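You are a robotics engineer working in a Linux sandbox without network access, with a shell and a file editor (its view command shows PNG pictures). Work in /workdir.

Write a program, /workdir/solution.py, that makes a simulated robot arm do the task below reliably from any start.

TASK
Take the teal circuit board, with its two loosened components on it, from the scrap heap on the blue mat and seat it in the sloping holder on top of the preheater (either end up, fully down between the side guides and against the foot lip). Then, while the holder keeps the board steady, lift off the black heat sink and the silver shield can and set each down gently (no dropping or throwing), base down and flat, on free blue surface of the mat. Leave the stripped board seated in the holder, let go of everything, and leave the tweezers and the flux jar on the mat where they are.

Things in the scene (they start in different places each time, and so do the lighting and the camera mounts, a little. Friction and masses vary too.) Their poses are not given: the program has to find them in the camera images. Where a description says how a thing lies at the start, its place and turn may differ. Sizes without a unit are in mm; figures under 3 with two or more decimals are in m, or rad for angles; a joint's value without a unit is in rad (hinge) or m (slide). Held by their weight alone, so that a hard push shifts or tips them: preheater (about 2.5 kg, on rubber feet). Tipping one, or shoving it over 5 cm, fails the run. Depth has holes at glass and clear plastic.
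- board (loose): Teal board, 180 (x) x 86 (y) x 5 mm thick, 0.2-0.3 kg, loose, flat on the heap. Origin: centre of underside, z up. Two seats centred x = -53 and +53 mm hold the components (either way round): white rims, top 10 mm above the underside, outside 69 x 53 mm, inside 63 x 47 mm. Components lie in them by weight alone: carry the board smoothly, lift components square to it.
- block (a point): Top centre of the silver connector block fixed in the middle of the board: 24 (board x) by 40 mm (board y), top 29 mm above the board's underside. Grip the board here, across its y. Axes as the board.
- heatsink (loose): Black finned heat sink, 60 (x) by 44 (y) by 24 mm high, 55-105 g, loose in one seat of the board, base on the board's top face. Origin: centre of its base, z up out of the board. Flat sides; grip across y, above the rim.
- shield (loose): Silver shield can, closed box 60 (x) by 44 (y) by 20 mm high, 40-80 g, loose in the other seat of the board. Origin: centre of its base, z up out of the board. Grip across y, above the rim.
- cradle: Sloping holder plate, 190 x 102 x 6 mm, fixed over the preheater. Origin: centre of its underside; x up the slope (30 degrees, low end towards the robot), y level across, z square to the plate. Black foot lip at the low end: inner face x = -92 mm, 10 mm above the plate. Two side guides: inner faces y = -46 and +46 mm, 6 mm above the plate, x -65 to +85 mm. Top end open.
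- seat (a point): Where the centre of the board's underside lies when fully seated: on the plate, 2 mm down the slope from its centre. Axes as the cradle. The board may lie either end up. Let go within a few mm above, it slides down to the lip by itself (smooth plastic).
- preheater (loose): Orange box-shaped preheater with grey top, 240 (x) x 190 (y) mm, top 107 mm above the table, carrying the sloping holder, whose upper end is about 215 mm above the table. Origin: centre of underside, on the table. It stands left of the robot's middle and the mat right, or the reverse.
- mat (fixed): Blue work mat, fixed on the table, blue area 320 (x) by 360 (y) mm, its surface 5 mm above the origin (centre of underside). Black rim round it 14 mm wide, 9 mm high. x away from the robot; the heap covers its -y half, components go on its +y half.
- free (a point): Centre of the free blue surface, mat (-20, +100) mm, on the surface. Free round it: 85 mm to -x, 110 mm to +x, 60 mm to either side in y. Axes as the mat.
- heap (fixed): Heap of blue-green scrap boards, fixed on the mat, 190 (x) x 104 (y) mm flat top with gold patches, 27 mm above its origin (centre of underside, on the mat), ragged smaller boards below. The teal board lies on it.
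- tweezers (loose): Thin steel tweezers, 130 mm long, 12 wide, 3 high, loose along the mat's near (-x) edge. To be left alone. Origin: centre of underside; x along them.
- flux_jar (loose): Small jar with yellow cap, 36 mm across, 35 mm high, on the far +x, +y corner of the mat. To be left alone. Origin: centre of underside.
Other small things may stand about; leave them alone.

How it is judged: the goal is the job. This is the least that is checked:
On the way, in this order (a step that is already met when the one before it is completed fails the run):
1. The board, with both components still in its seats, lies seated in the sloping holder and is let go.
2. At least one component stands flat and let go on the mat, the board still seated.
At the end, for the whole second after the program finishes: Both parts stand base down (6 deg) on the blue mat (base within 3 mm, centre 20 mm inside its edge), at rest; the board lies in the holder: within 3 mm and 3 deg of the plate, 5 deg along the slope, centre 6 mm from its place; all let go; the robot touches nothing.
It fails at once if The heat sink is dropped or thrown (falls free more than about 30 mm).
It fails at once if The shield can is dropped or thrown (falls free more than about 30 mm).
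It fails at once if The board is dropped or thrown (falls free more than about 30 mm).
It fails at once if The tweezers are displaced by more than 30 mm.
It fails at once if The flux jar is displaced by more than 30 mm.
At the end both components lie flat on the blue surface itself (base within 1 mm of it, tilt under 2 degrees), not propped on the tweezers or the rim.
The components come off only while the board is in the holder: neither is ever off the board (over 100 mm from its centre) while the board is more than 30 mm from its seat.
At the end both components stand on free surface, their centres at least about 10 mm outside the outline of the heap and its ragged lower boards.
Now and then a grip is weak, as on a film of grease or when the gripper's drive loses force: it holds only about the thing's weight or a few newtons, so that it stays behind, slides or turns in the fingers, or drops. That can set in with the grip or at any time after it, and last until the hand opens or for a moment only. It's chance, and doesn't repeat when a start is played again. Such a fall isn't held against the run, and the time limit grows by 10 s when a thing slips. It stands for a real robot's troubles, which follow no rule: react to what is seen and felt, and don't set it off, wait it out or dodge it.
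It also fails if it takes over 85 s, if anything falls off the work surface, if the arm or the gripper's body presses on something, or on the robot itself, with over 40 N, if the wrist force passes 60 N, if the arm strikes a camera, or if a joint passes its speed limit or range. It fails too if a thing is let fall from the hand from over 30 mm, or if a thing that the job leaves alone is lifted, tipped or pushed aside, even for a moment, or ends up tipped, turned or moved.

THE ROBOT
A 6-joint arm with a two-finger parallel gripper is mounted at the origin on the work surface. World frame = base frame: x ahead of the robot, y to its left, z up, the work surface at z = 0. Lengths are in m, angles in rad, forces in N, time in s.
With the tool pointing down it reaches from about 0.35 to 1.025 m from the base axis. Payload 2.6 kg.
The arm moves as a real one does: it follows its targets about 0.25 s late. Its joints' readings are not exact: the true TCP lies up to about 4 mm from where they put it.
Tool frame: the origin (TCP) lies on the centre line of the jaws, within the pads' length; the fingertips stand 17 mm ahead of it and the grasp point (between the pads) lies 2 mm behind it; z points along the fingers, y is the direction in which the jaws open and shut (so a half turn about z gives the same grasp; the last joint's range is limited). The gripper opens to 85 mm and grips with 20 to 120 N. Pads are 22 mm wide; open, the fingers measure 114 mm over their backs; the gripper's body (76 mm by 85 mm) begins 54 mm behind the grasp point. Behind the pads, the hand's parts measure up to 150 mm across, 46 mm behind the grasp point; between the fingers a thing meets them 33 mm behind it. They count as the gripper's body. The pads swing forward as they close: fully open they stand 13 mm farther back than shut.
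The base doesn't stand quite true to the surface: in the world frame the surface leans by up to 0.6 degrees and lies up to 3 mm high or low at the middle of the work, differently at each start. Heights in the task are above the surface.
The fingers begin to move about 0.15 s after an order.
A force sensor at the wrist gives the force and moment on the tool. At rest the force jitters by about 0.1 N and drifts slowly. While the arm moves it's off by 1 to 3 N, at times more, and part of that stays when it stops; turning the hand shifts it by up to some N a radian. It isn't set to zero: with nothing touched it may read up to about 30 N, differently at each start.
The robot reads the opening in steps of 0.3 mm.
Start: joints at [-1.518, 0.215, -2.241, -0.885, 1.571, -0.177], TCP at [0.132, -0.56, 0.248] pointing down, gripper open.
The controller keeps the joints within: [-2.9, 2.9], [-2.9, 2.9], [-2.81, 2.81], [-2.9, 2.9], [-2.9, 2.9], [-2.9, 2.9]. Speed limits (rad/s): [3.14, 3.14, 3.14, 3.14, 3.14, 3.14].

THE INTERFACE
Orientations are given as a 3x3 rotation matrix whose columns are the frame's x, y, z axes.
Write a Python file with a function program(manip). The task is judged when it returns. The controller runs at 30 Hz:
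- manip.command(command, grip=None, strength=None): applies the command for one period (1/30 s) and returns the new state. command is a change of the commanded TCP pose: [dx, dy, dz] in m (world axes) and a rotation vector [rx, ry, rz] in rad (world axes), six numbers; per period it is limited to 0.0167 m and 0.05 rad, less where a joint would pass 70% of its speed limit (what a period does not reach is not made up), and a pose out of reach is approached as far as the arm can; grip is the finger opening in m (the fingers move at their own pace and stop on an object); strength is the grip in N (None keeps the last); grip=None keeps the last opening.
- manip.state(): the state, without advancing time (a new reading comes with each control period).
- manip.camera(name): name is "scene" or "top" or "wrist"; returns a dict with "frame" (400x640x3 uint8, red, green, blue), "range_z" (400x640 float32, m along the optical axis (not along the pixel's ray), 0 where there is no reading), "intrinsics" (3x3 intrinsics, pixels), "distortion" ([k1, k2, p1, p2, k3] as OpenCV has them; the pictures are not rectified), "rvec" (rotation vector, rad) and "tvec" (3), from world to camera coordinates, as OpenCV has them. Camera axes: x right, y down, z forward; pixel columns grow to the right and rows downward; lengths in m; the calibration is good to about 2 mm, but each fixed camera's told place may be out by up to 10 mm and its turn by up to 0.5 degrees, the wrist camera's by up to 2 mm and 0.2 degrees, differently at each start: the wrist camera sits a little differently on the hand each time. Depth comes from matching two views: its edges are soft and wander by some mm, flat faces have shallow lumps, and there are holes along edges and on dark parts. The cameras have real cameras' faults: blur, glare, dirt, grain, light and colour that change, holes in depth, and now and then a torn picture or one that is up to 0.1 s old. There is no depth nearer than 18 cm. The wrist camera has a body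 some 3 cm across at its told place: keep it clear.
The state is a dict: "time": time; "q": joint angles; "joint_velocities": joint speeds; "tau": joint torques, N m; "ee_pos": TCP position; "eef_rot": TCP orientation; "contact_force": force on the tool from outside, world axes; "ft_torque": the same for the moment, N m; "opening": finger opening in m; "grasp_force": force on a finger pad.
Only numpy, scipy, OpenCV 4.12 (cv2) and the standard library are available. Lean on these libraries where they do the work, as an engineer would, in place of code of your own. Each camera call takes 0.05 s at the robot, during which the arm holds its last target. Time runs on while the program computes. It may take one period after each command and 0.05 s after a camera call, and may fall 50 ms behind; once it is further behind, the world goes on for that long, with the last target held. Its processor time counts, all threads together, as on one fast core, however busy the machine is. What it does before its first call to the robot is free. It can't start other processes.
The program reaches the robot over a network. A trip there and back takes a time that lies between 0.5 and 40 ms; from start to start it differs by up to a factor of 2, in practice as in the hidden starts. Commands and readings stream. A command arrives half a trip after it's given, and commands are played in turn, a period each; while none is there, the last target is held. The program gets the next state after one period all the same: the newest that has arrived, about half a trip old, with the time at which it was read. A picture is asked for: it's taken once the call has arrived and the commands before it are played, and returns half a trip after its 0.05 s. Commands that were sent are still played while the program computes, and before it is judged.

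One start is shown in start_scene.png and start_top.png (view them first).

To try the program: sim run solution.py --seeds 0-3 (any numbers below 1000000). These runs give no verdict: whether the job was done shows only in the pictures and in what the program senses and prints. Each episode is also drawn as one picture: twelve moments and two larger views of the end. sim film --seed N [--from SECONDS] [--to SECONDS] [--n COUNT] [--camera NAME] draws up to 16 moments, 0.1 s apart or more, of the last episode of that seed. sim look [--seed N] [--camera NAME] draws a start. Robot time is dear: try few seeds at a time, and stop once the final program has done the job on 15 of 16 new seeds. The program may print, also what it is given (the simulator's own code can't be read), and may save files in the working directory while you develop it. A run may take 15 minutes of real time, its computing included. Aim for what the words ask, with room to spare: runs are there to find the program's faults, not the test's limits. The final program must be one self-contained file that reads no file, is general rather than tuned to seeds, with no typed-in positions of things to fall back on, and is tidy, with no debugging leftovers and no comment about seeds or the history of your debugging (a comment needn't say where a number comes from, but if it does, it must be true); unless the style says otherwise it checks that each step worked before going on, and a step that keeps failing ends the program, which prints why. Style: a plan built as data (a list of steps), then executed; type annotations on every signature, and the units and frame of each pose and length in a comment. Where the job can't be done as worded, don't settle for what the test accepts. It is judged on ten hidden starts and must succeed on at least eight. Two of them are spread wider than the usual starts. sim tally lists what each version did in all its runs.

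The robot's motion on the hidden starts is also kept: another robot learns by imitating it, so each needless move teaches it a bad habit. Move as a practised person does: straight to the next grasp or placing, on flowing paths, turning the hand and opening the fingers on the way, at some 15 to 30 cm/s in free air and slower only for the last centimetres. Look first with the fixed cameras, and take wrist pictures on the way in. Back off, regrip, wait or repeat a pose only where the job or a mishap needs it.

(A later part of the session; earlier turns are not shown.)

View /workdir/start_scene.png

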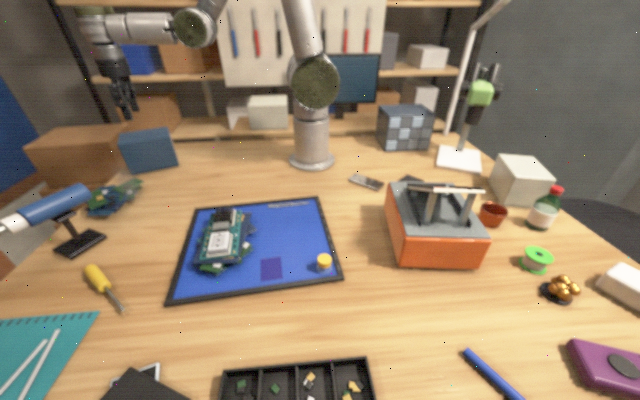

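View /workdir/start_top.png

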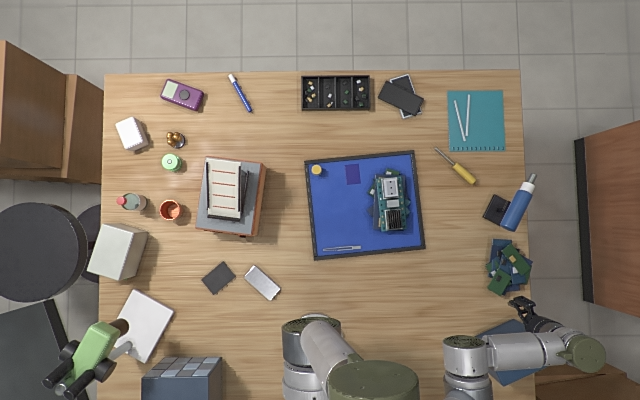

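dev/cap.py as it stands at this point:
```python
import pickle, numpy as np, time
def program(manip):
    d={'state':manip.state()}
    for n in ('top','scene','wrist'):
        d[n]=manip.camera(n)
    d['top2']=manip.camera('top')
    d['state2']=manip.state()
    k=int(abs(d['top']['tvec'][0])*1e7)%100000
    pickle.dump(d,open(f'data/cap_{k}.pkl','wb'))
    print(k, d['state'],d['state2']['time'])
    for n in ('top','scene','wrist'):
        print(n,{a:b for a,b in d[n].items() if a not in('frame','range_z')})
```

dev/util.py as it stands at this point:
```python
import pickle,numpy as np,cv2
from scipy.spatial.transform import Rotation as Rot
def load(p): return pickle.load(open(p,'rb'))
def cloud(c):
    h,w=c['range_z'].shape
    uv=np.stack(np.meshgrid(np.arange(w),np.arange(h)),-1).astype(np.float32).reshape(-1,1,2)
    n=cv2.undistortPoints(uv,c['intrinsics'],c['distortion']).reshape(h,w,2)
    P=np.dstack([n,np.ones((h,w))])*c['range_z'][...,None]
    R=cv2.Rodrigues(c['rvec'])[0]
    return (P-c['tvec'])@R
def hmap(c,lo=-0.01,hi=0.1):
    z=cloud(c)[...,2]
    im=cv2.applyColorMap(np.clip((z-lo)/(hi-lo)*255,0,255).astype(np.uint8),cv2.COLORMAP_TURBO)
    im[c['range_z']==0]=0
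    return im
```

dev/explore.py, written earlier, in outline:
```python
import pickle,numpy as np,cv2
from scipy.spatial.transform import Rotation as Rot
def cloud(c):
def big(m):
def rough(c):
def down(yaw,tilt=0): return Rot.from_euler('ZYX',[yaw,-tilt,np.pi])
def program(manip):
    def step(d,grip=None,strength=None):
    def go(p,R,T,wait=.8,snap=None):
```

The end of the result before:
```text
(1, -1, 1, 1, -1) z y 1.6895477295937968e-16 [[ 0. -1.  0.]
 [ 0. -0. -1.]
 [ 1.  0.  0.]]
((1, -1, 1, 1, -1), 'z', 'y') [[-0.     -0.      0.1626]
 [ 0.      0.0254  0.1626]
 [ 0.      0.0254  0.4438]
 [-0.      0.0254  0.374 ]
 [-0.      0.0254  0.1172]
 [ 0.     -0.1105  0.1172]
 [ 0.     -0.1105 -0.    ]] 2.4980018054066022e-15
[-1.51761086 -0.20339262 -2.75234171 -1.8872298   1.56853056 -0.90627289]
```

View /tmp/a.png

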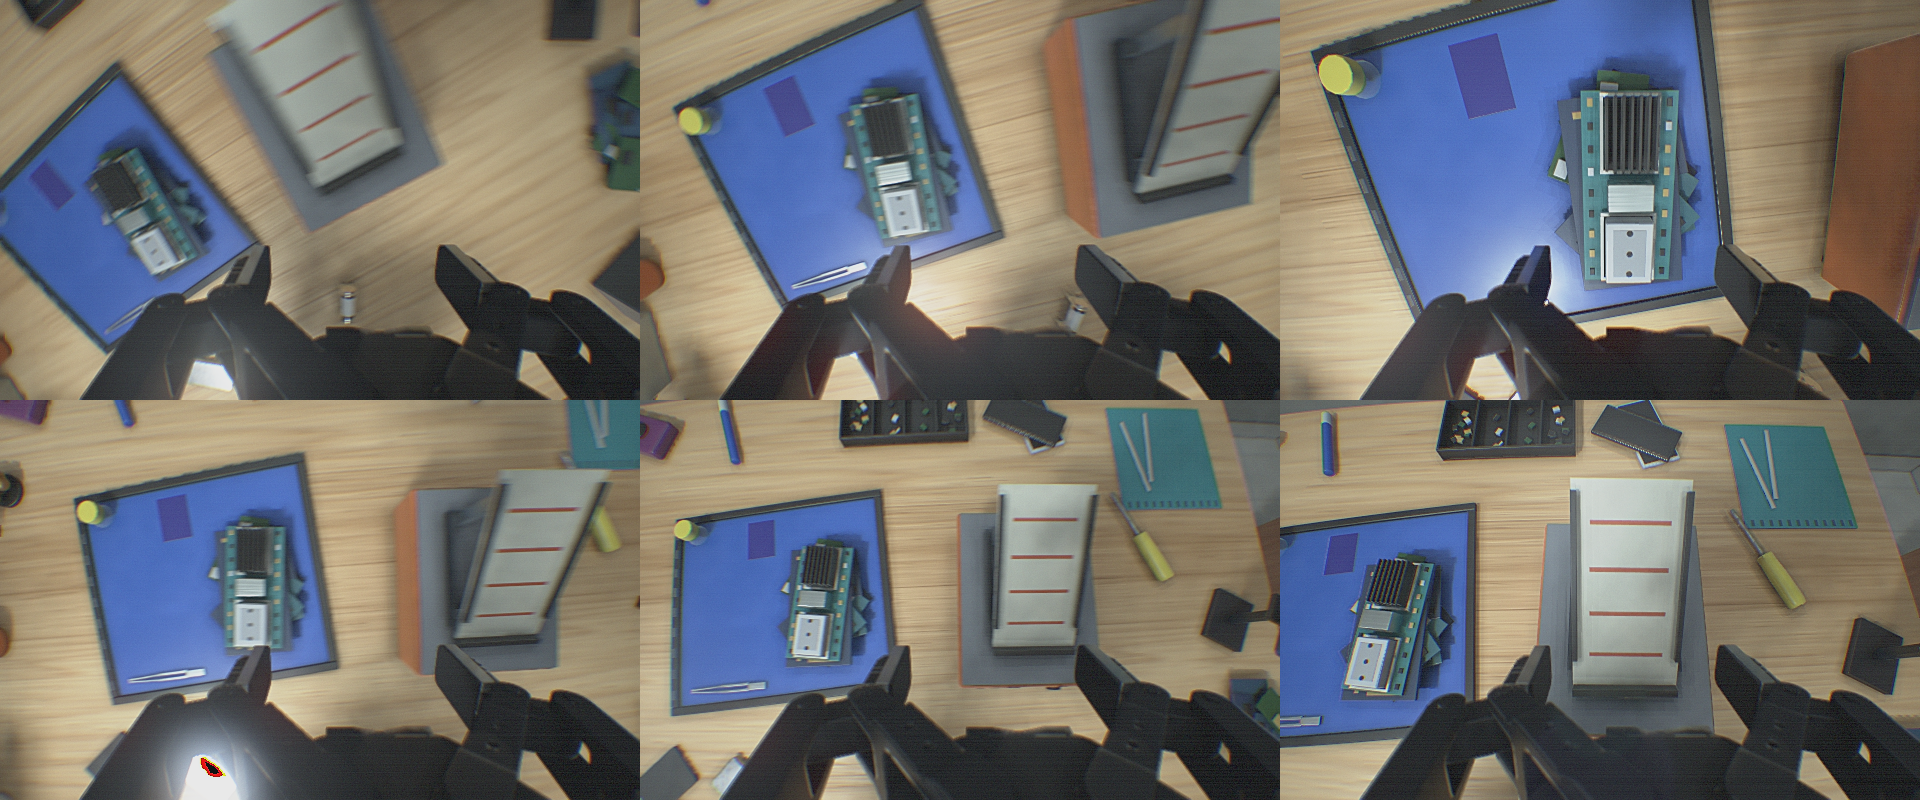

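```bash
cd /workdir; sim run dev/cap.py --seeds 8-27 > /tmp/o.txt; i=8; for k in $(grep -oE "^    [0-9]+ \{" /tmp/o.txt | tr -d ' {'); do mv data/cap_$k.pkl data/s$i.pkl; i=$((i+1)); done
cd dev; python3 -c "
from util import *
from explore import rough
ims=[]
for i in range(28):
    c=load(f'../data/s{i}.pkl')['top'];bc,by,cc,cy,k=rough(c)
    print(i,bc.round(3),round(np.degrees(by)),cc.round(3),round(np.degrees(cy)),np.hypot(*cc[:2]).round(3),k.round(3))
    ims.append(c['frame'][100:300,140:500,::-1])
cv2.imwrite('/tmp/a.png',np.vstack([np.hstack(ims[8+5*r:13+5*r]) for r in range(4)]))
log,p=load('../data/ex_62517.pkl')
a=p['b10']['frame'][:,180:500,::-1];b=p['c10']['frame'][:,180:500,::-1]
cv2.imwrite('/tmp/b.png',cv2.resize(np.hstack([a,b]),None,fx=3,fy=3,interpolation=cv2.INTER_CUBIC))
"
```

View /tmp/a.png

View /tmp/b.png

```text
0 [ 0.523 -0.266  0.055] 10 [0.586 0.171 0.17 ] 5 0.61 [-0.005  0.004  0.009]
1 [0.491 0.07  0.048] -6 [ 0.478 -0.244  0.17 ] -1 0.537 [-0.012  0.009  0.004]
2 [ 0.533 -0.243  0.058] 4 [0.441 0.25  0.17 ] -12 0.507 [0.003 0.006 0.009]
3 [0.562 0.089 0.055] -5 [ 0.602 -0.306  0.17 ] -7 0.676 [ 0.013 -0.001 -0.001]
4 [ 0.55  -0.305  0.048] -1 [0.474 0.309 0.17 ] -8 0.565 [-0.007 -0.005  0.   ]
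5 [0.587 0.102 0.047] -7 [ 0.491 -0.236  0.17 ] -12 0.545 [ 0.001  0.011 -0.004]
6 [ 0.473 -0.204  0.051] -23 [0.507 0.283 0.17 ] -3 0.581 [-0.009 -0.006  0.005]
7 [0.43  0.191 0.051] -2 [ 0.575 -0.152  0.17 ] 8 0.594 [ 0.009  0.011 -0.005]
8 [ 0.573 -0.161  0.056] -11 [0.46  0.243 0.17 ] -2 0.52 [-0.002 -0.002  0.009]
9 [0.586 0.111 0.052] -15 [ 0.563 -0.2    0.17 ] 9 0.597 [-0.002 -0.003  0.005]
10 [ 0.58  -0.298  0.052] -6 [0.507 0.223 0.17 ] 6 0.553 [-0.007  0.006  0.009]
Traceback (most recent call last):
  File "<string>", line 6, in <module>
    c=load(f'../data/s{i}.pkl')['top'];bc,by,cc,cy,k=rough(c)
                                                     ~~~~~^^^
  File "/workdir/dev/explore.py", line 21, in rough
    b=P[big((hull>0)&ok&(h>.04))]
        ~~~^^^^^^^^^^^^^^^^^^^^^
  File "/workdir/dev/explore.py", line 11, in big
    n,l,s,_=cv2.connectedComponentsWithStats(m.astype(np.uint8)); return l==1+np.argmax(s[1:,4])
                                                                              ~~~~~~~~~^^^^^^^^^
ValueError: attempt to get argmax of an empty sequence
```

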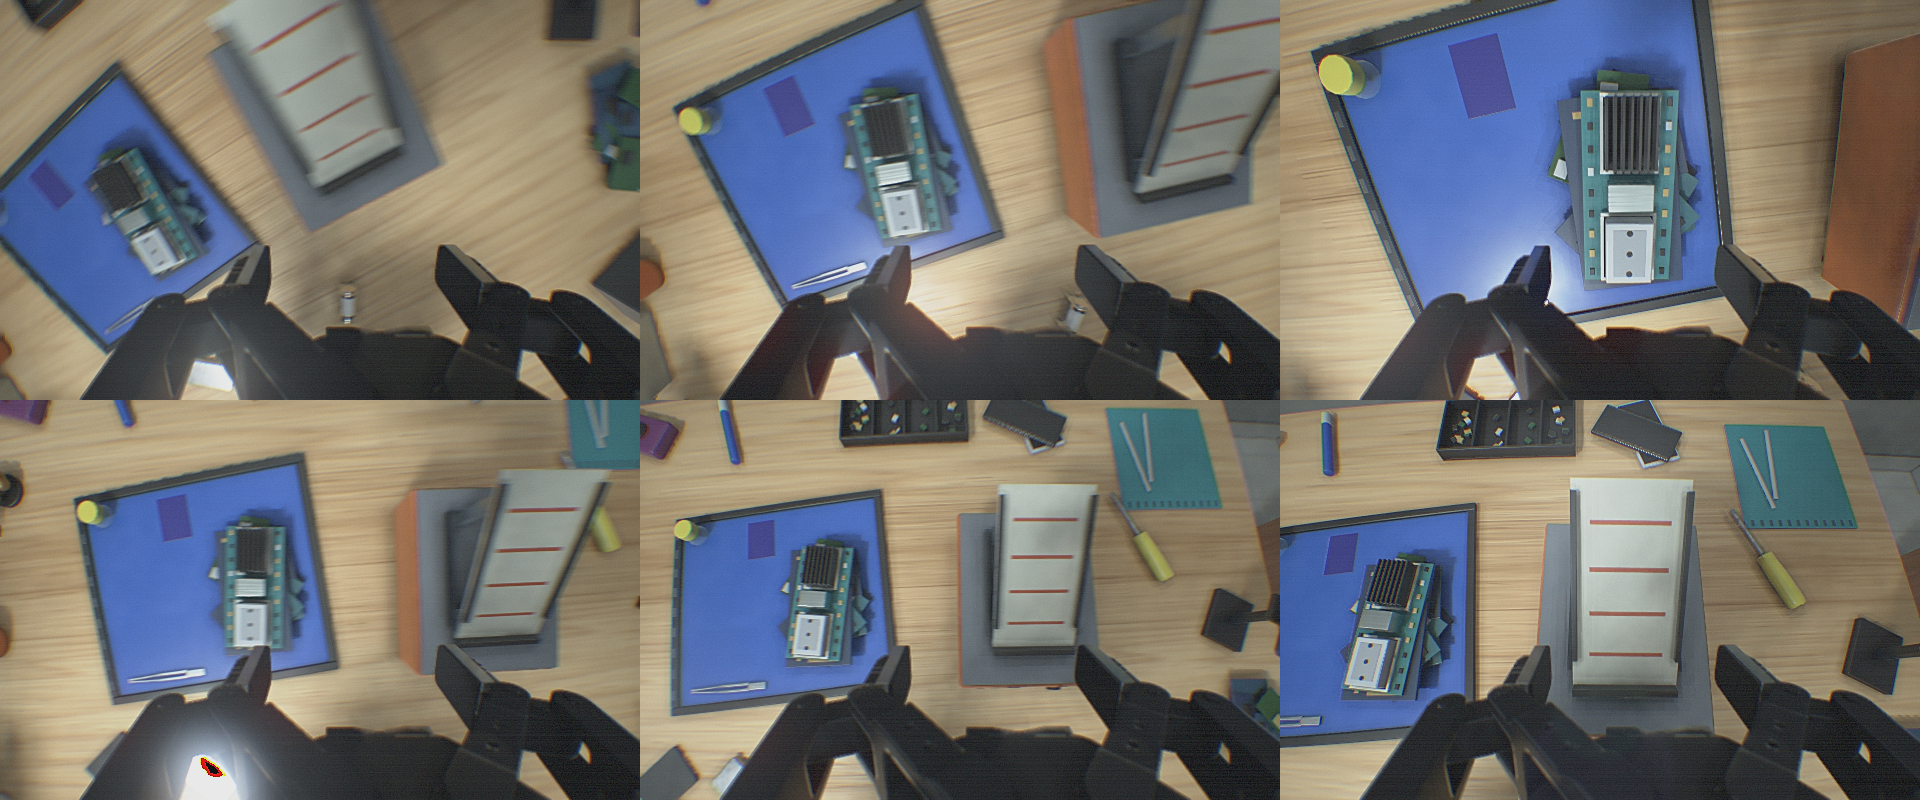

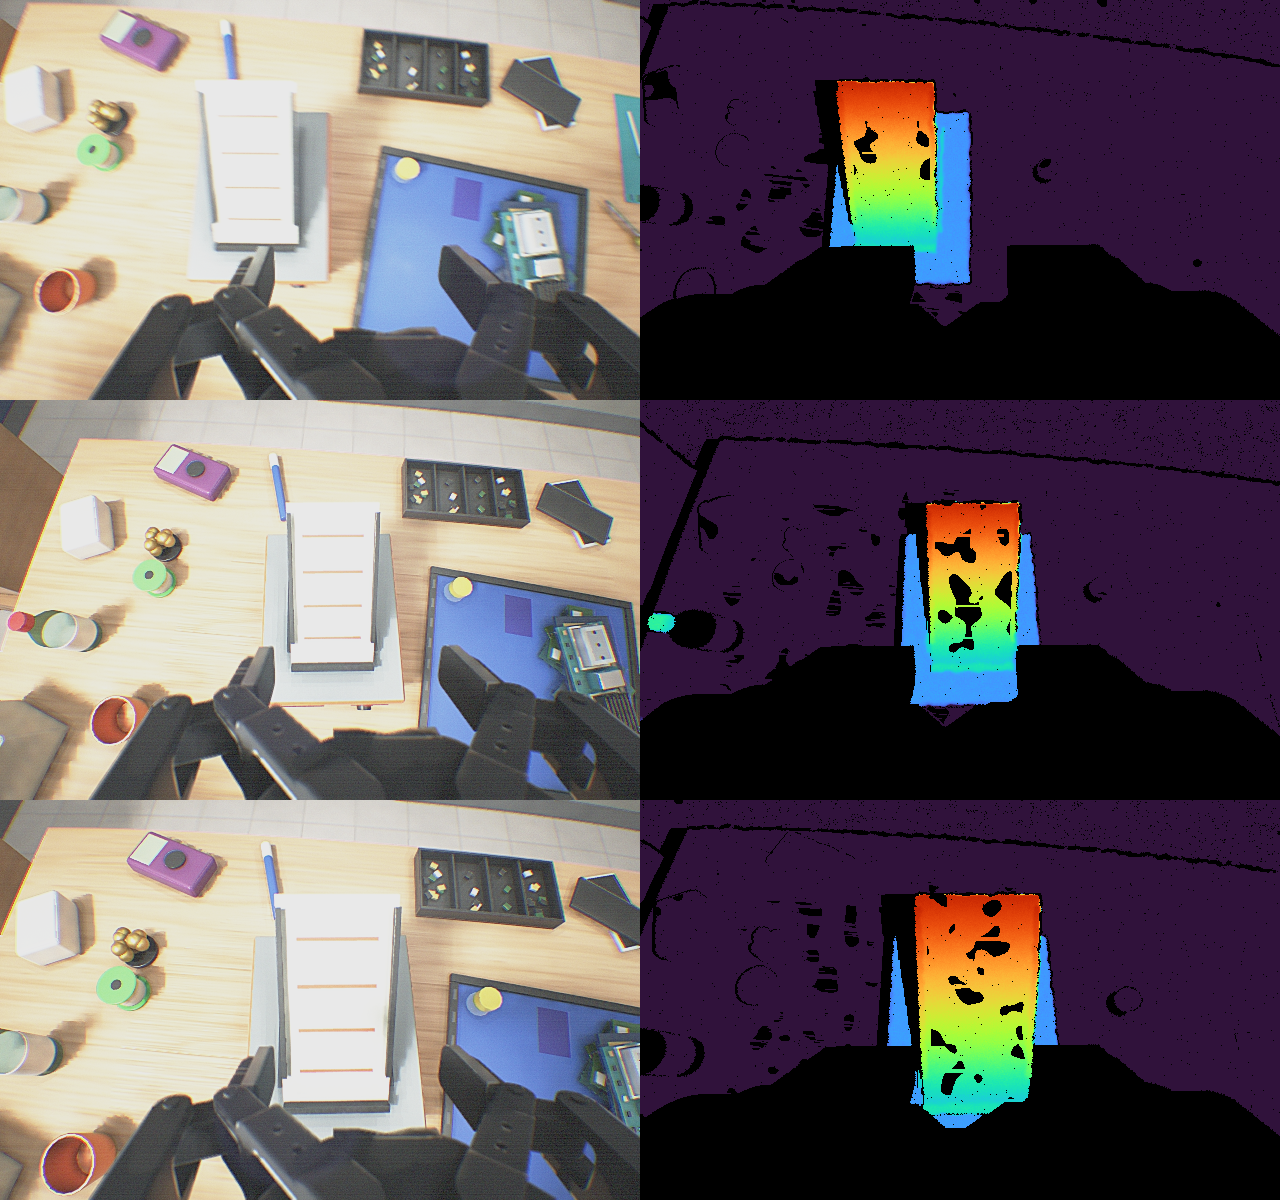

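```bash
cd /workdir/dev; python3 -c "
from util import *
from explore import rough
ims=[]
for i in range(28):
    c=load(f'../data/s{i}.pkl')['top']
    try:
      bc,by,cc,cy,k=rough(c)
      if i>10:print(i,bc.round(3),round(np.degrees(by)),cc.round(3),round(np.degrees(cy)),np.hypot(*cc[:2]).round(3),k.round(3))
    except Exception as e: print(i,e)
    ims.append(c['frame'][100:300,140:500,::-1])
cv2.imwrite('/tmp/a.png',np.vstack([np.hstack(ims[8+5*r:13+5*r]) for r in range(4)]))
log,p=load('../data/ex_62517.pkl')
a=p['b10']['frame'][:,180:500,::-1];b=p['c10']['frame'][:,180:500,::-1]
cv2.imwrite('/tmp/b.png',cv2.resize(np.hstack([a,b]),None,fx=3,fy=3,interpolation=cv2.INTER_CUBIC))
"
```

View /tmp/a.png

View /tmp/b.png

```text
11 attempt to get argmax of an empty sequence
12 [0.496 0.026 0.046] -18 [ 0.615 -0.239  0.17 ] -8 0.66 [ 0.008  0.002 -0.007]
13 [0.578 0.117 0.06 ] -13 [ 0.563 -0.276  0.17 ] -12 0.627 [0.001 0.007 0.009]
14 [0.473 0.203 0.054] 6 [ 0.505 -0.157  0.17 ] 5 0.529 [ 0.001 -0.001  0.004]
15 [ 0.564 -0.3    0.048] -1 [0.441 0.226 0.17 ] -3 0.495 [-0.     0.008  0.   ]
16 [0.586 0.064 0.058] -9 [ 0.583 -0.175  0.17 ] 9 0.609 [ 0.    -0.008  0.01 ]
17 [ 0.449 -0.322  0.05 ] -9 [0.519 0.257 0.17 ] 2 0.579 [-0.006  0.007  0.004]
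18 [0.472 0.061 0.035] 12 [ 0.417 -0.279  0.17 ] 1 0.502 [ 0.004  0.008 -0.016]
19 [0.623 0.039 0.051] -6 [ 0.467 -0.237  0.17 ] 1 0.523 [ 0.009  0.01  -0.004]
20 [0.528 0.025 0.047] 1 [ 0.421 -0.225  0.17 ] 10 0.478 [ 0.003 -0.013 -0.003]
21 [ 0.443 -0.37   0.063] 4 [0.606 0.147 0.17 ] -9 0.624 [-0.007 -0.003  0.015]
22 [0.569 0.007 0.06 ] 1 [ 0.454 -0.283  0.17 ] 8 0.535 [-0.001  0.     0.011]
23 [ 0.444 -0.245  0.051] -16 [0.605 0.267 0.17 ] -6 0.661 [-0.    -0.007  0.   ]
24 [0.475 0.206 0.044] 5 [ 0.445 -0.093  0.17 ] -10 0.455 [-0.002  0.016 -0.007]
25 [ 0.539 -0.203  0.046] -3 [0.433 0.272 0.17 ] 6 0.511 [-0.009 -0.007  0.   ]
26 [ 0.522 -0.193  0.036] 16 [0.534 0.293 0.17 ] -7 0.609 [-0.002 -0.    -0.014]
27 [ 0.62  -0.005  0.055] 12 [ 0.59  -0.285  0.17 ] -7 0.655 [ 0.011 -0.001 -0.   ]
```

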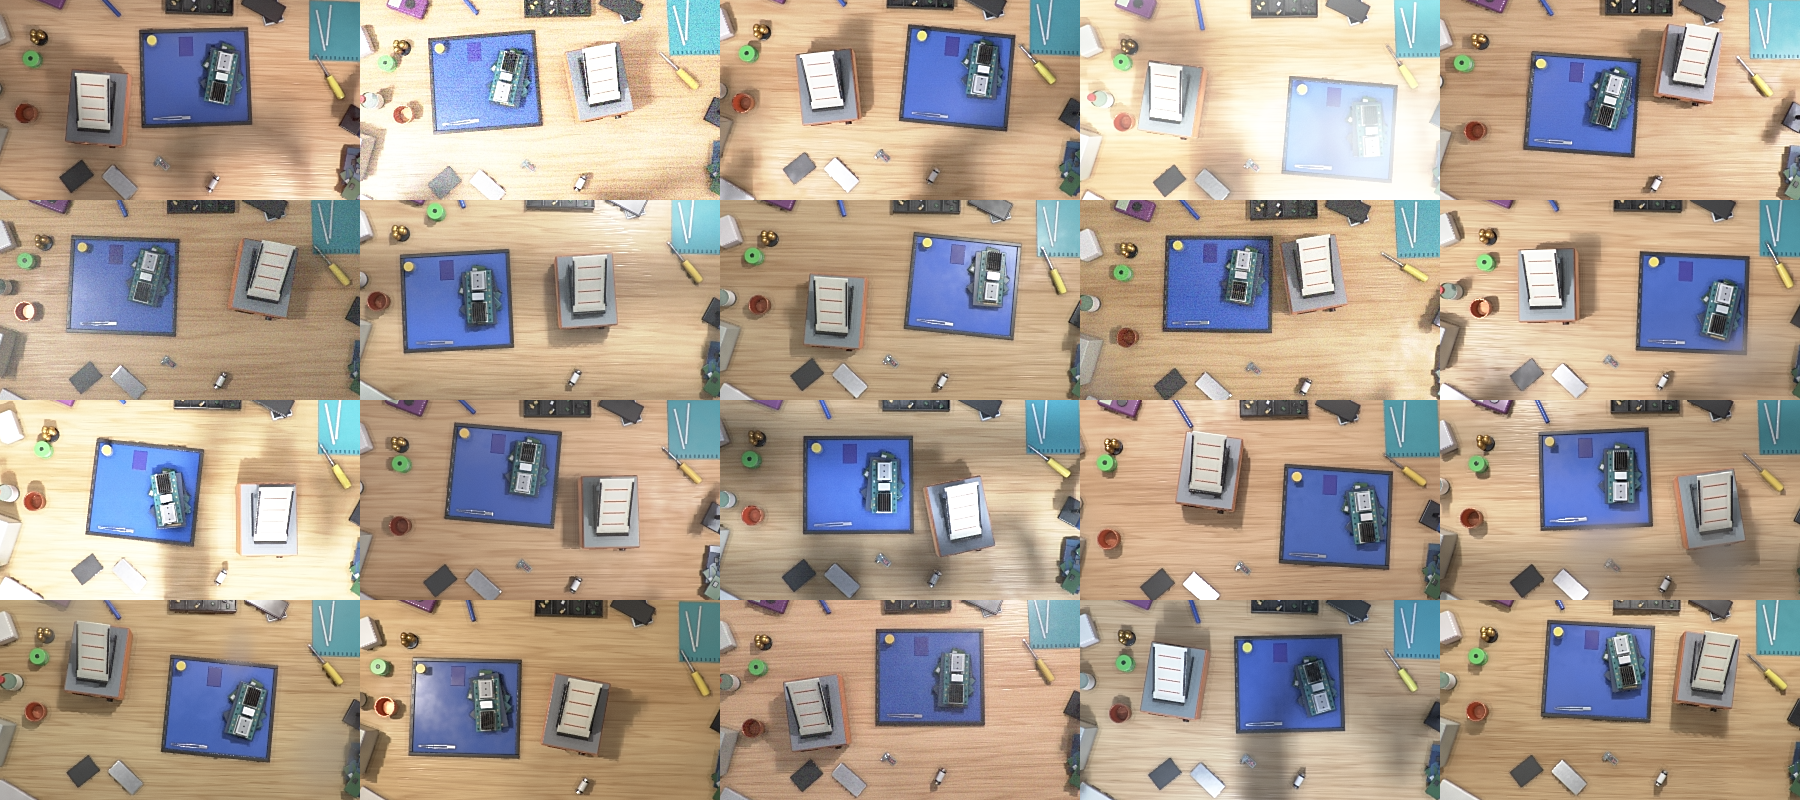

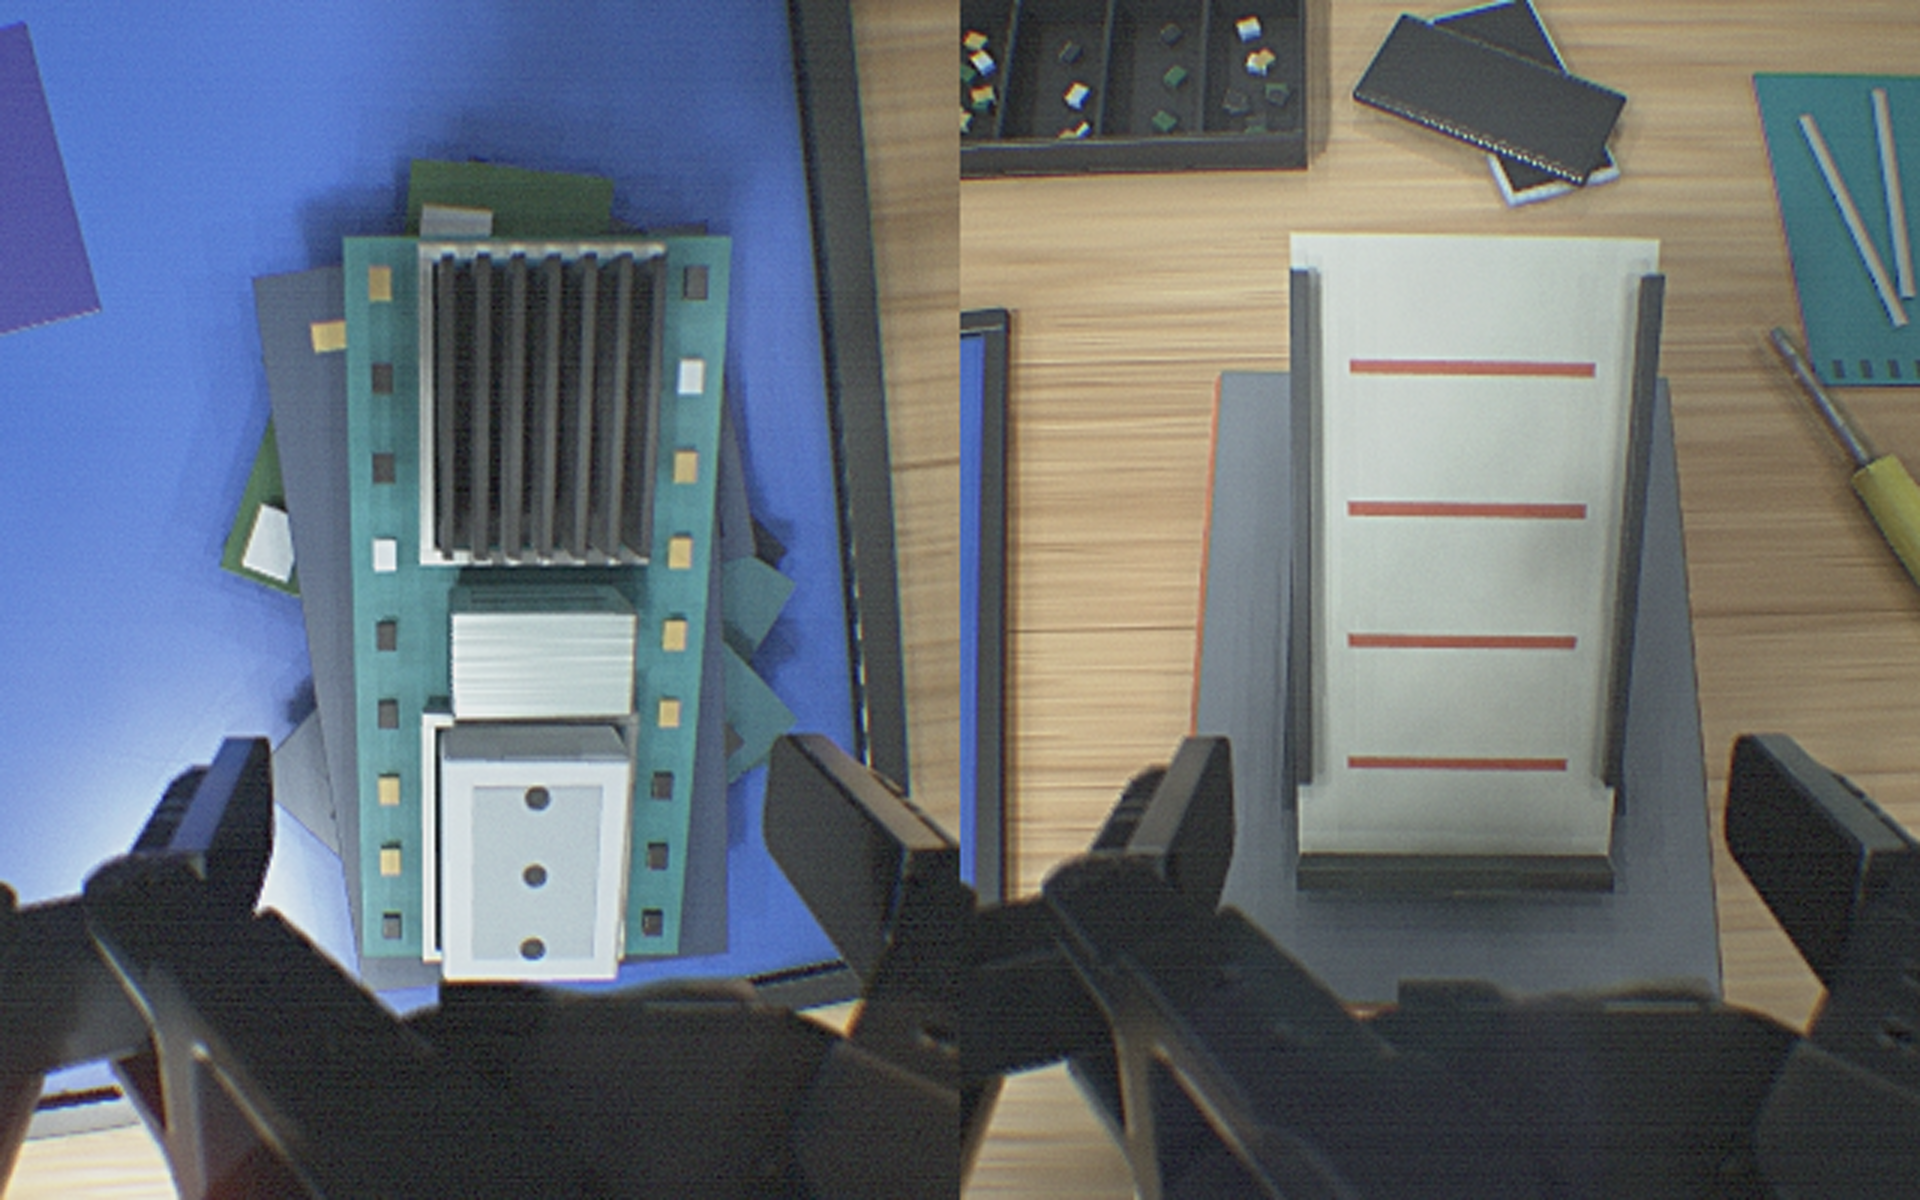

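```bash
cd /workdir/dev; cat > per.py <<'E'
from __future__ import annotations
from dataclasses import dataclass, field
from functools import lru_cache
import numpy as np, cv2
from scipy.spatial.transform import Rotation as Rot
from scipy.optimize import least_squares
Array=np.ndarray
def pose(x=0.,y=0.,z=0.,yaw=0.,pitch=0.,roll=0.):
    T=np.eye(4);T[:3,:3]=Rot.from_euler('ZYX',[yaw,pitch,roll]).as_matrix();T[:3,3]=x,y,z;return T
def coords(T): return np.r_[T[:3,3],Rot.from_matrix(T[:3,:3]).as_euler('ZYX')]
inv=np.linalg.inv
def apply(T,p): return p@T[:3,:3].T+T[:3,3]
@lru_cache
def rays(K,d):
    uv=np.dstack(np.meshgrid(np.arange(640.),np.arange(400.))).reshape(-1,1,2)
    xy=cv2.undistortPoints(uv,np.reshape(K,(3,3)),np.array(d)).reshape(400,640,2)
    return np.dstack([xy,np.ones((400,640))]).astype(np.float32)
class View:
    def __init__(s,c):
        s.rgb=c['frame'];s.depth=c['range_z'];s.K=c['intrinsics'];s.d=c['distortion']
        s.E=np.eye(4);s.E[:3,:3]=cv2.Rodrigues(c['rvec'])[0];s.E[:3,3]=c['tvec']
        s.cloud=rays(tuple(s.K.ravel()),tuple(s.d))*s.depth[...,None]
    def pixels(s,T,p):
        q=apply(s.E@T,p);xy=q[...,:2]/np.maximum(q[...,2:],1e-3)
        r2=np.minimum((xy**2).sum(-1,keepdims=True),2.5);k1,k2,p1,p2,k3=s.d
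        return xy*(1+r2*(k1+r2*(k2+r2*k3)))*np.diag(s.K)[:2]+s.K[:2,2]
    def points(s,T,half):
        c=np.array([[a*half[0],b*half[1],z] for a in(-1,0,1) for b in(-1,0,1) for z in(-.03,.06)])
        uv=s.pixels(T,c);lo=np.clip(uv.min(0),0,[640,400]).astype(int);hi=np.clip(uv.max(0),0,[640,400]).astype(int)
        roi=np.s_[lo[1]:hi[1],lo[0]:hi[0]];ok=s.depth[roi]>0
        p=apply(inv(s.E@T).astype(np.float32),s.cloud[roi][ok]);k=(abs(p[:,0])<half[0])&(abs(p[:,1])<half[1])
        return p[k],s.rgb[roi][ok][k]
def raster(p,val,half,cell):
    nx,ny=(2*int(h/cell)+1 for h in half)
    i=np.rint(p[:,0]/cell).astype(int)+nx//2;j=np.rint(p[:,1]/cell).astype(int)+ny//2
    ok=(i>=0)&(i<nx)&(j>=0)&(j<ny);k=(j*nx+i)[ok]
    n=np.bincount(k,minlength=nx*ny);v=np.bincount(k,val[ok],nx*ny)/np.maximum(n,1)
    return v.reshape(ny,nx).astype(np.float32),(n>0).reshape(ny,nx).astype(np.float32)
def fit_plane(p,tols):
    k=np.array([0,0,np.median(p[:,2])]);A=np.c_[p[:,:2],np.ones(len(p))]
    for t in tols:
        m=abs(A@k-p[:,2])<t
        k=np.linalg.lstsq(A[m],p[m,2],rcond=None)[0]
    return pose(z=k[2],pitch=-np.arctan(k[0]),roll=np.arctan(k[1])),m.mean()
def table(v):
    p,_=v.points(pose(.55),(.3,.5));p=p[::7];p=p[abs(p[:,2])<.035]
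    return pose(.55)@fit_plane(p,(.015,.008,.005,.004))[0]
E
python3 -c "
from util import *
from per import *
from explore import rough
def turbo(v,ok,lo,hi):
    im=cv2.applyColorMap(np.clip((v-lo)/(hi-lo)*255,0,255).astype(np.uint8),cv2.COLORMAP_TURBO);im[ok==0]=0;return im
rows=[]
for f in('81349','62517'):
  log,p=load(f'../data/ex_{f}.pkl');bc,by,cc,cy,k=rough(p['top']);r=[]
  for n in ('c_m48','c_m56','c_m64','c18','c10','top'):
    v=View(p[n]);T=pose(*cc,cy,-np.pi/6);q,_=v.points(T,(.13,.08))
    z0=np.median(q[(abs(q[:,0])<.05)&(abs(q[:,1])<.03),2]);print(n,z0)
    q=q[q[:,2]>z0-.03]
    h,ok=raster(q,q[:,2]-z0,(.13,.08),.0015 if n!='top' else .0045);r.append(cv2.resize(turbo(h,ok,-.012,.012),(173*3,107*3),interpolation=0))
  rows+=[np.hstack(r[:3]),np.hstack(r[3:])]
cv2.imwrite('/tmp/a.png',np.vstack(rows))
r=[]
for i in (0,1,11,9,16,18):
  v=View(load(f'../data/s{i}.pkl')['top']);T=table(v);q,c=v.points(T,(.3,.55));h,ok=raster(q,q[:,2],(.3,.55),.005);b,_=raster(q,c[:,2]*1.-c[:,0],(.3,.55),.005)
  r.append(np.vstack([turbo(h,ok,-.005,.07),turbo(b,ok,-60,60)]))
cv2.imwrite('/tmp/b.png',cv2.resize(np.hstack(r),None,fx=2.5,fy=2.5,interpolation=0))
"
```

View /tmp/a.png

View /tmp/b.png

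```text
c_m48 -0.0014833808
c_m56 -0.0017217845
c_m64 -0.0018010437
c18 -0.0019884557
c10 -0.0017920285
top -0.005352795
c_m48 -0.012870461
c_m56 -0.01302278
c_m64 -0.013111949
c18 -0.013078213
c10 -0.012576617
top -0.016109705
```

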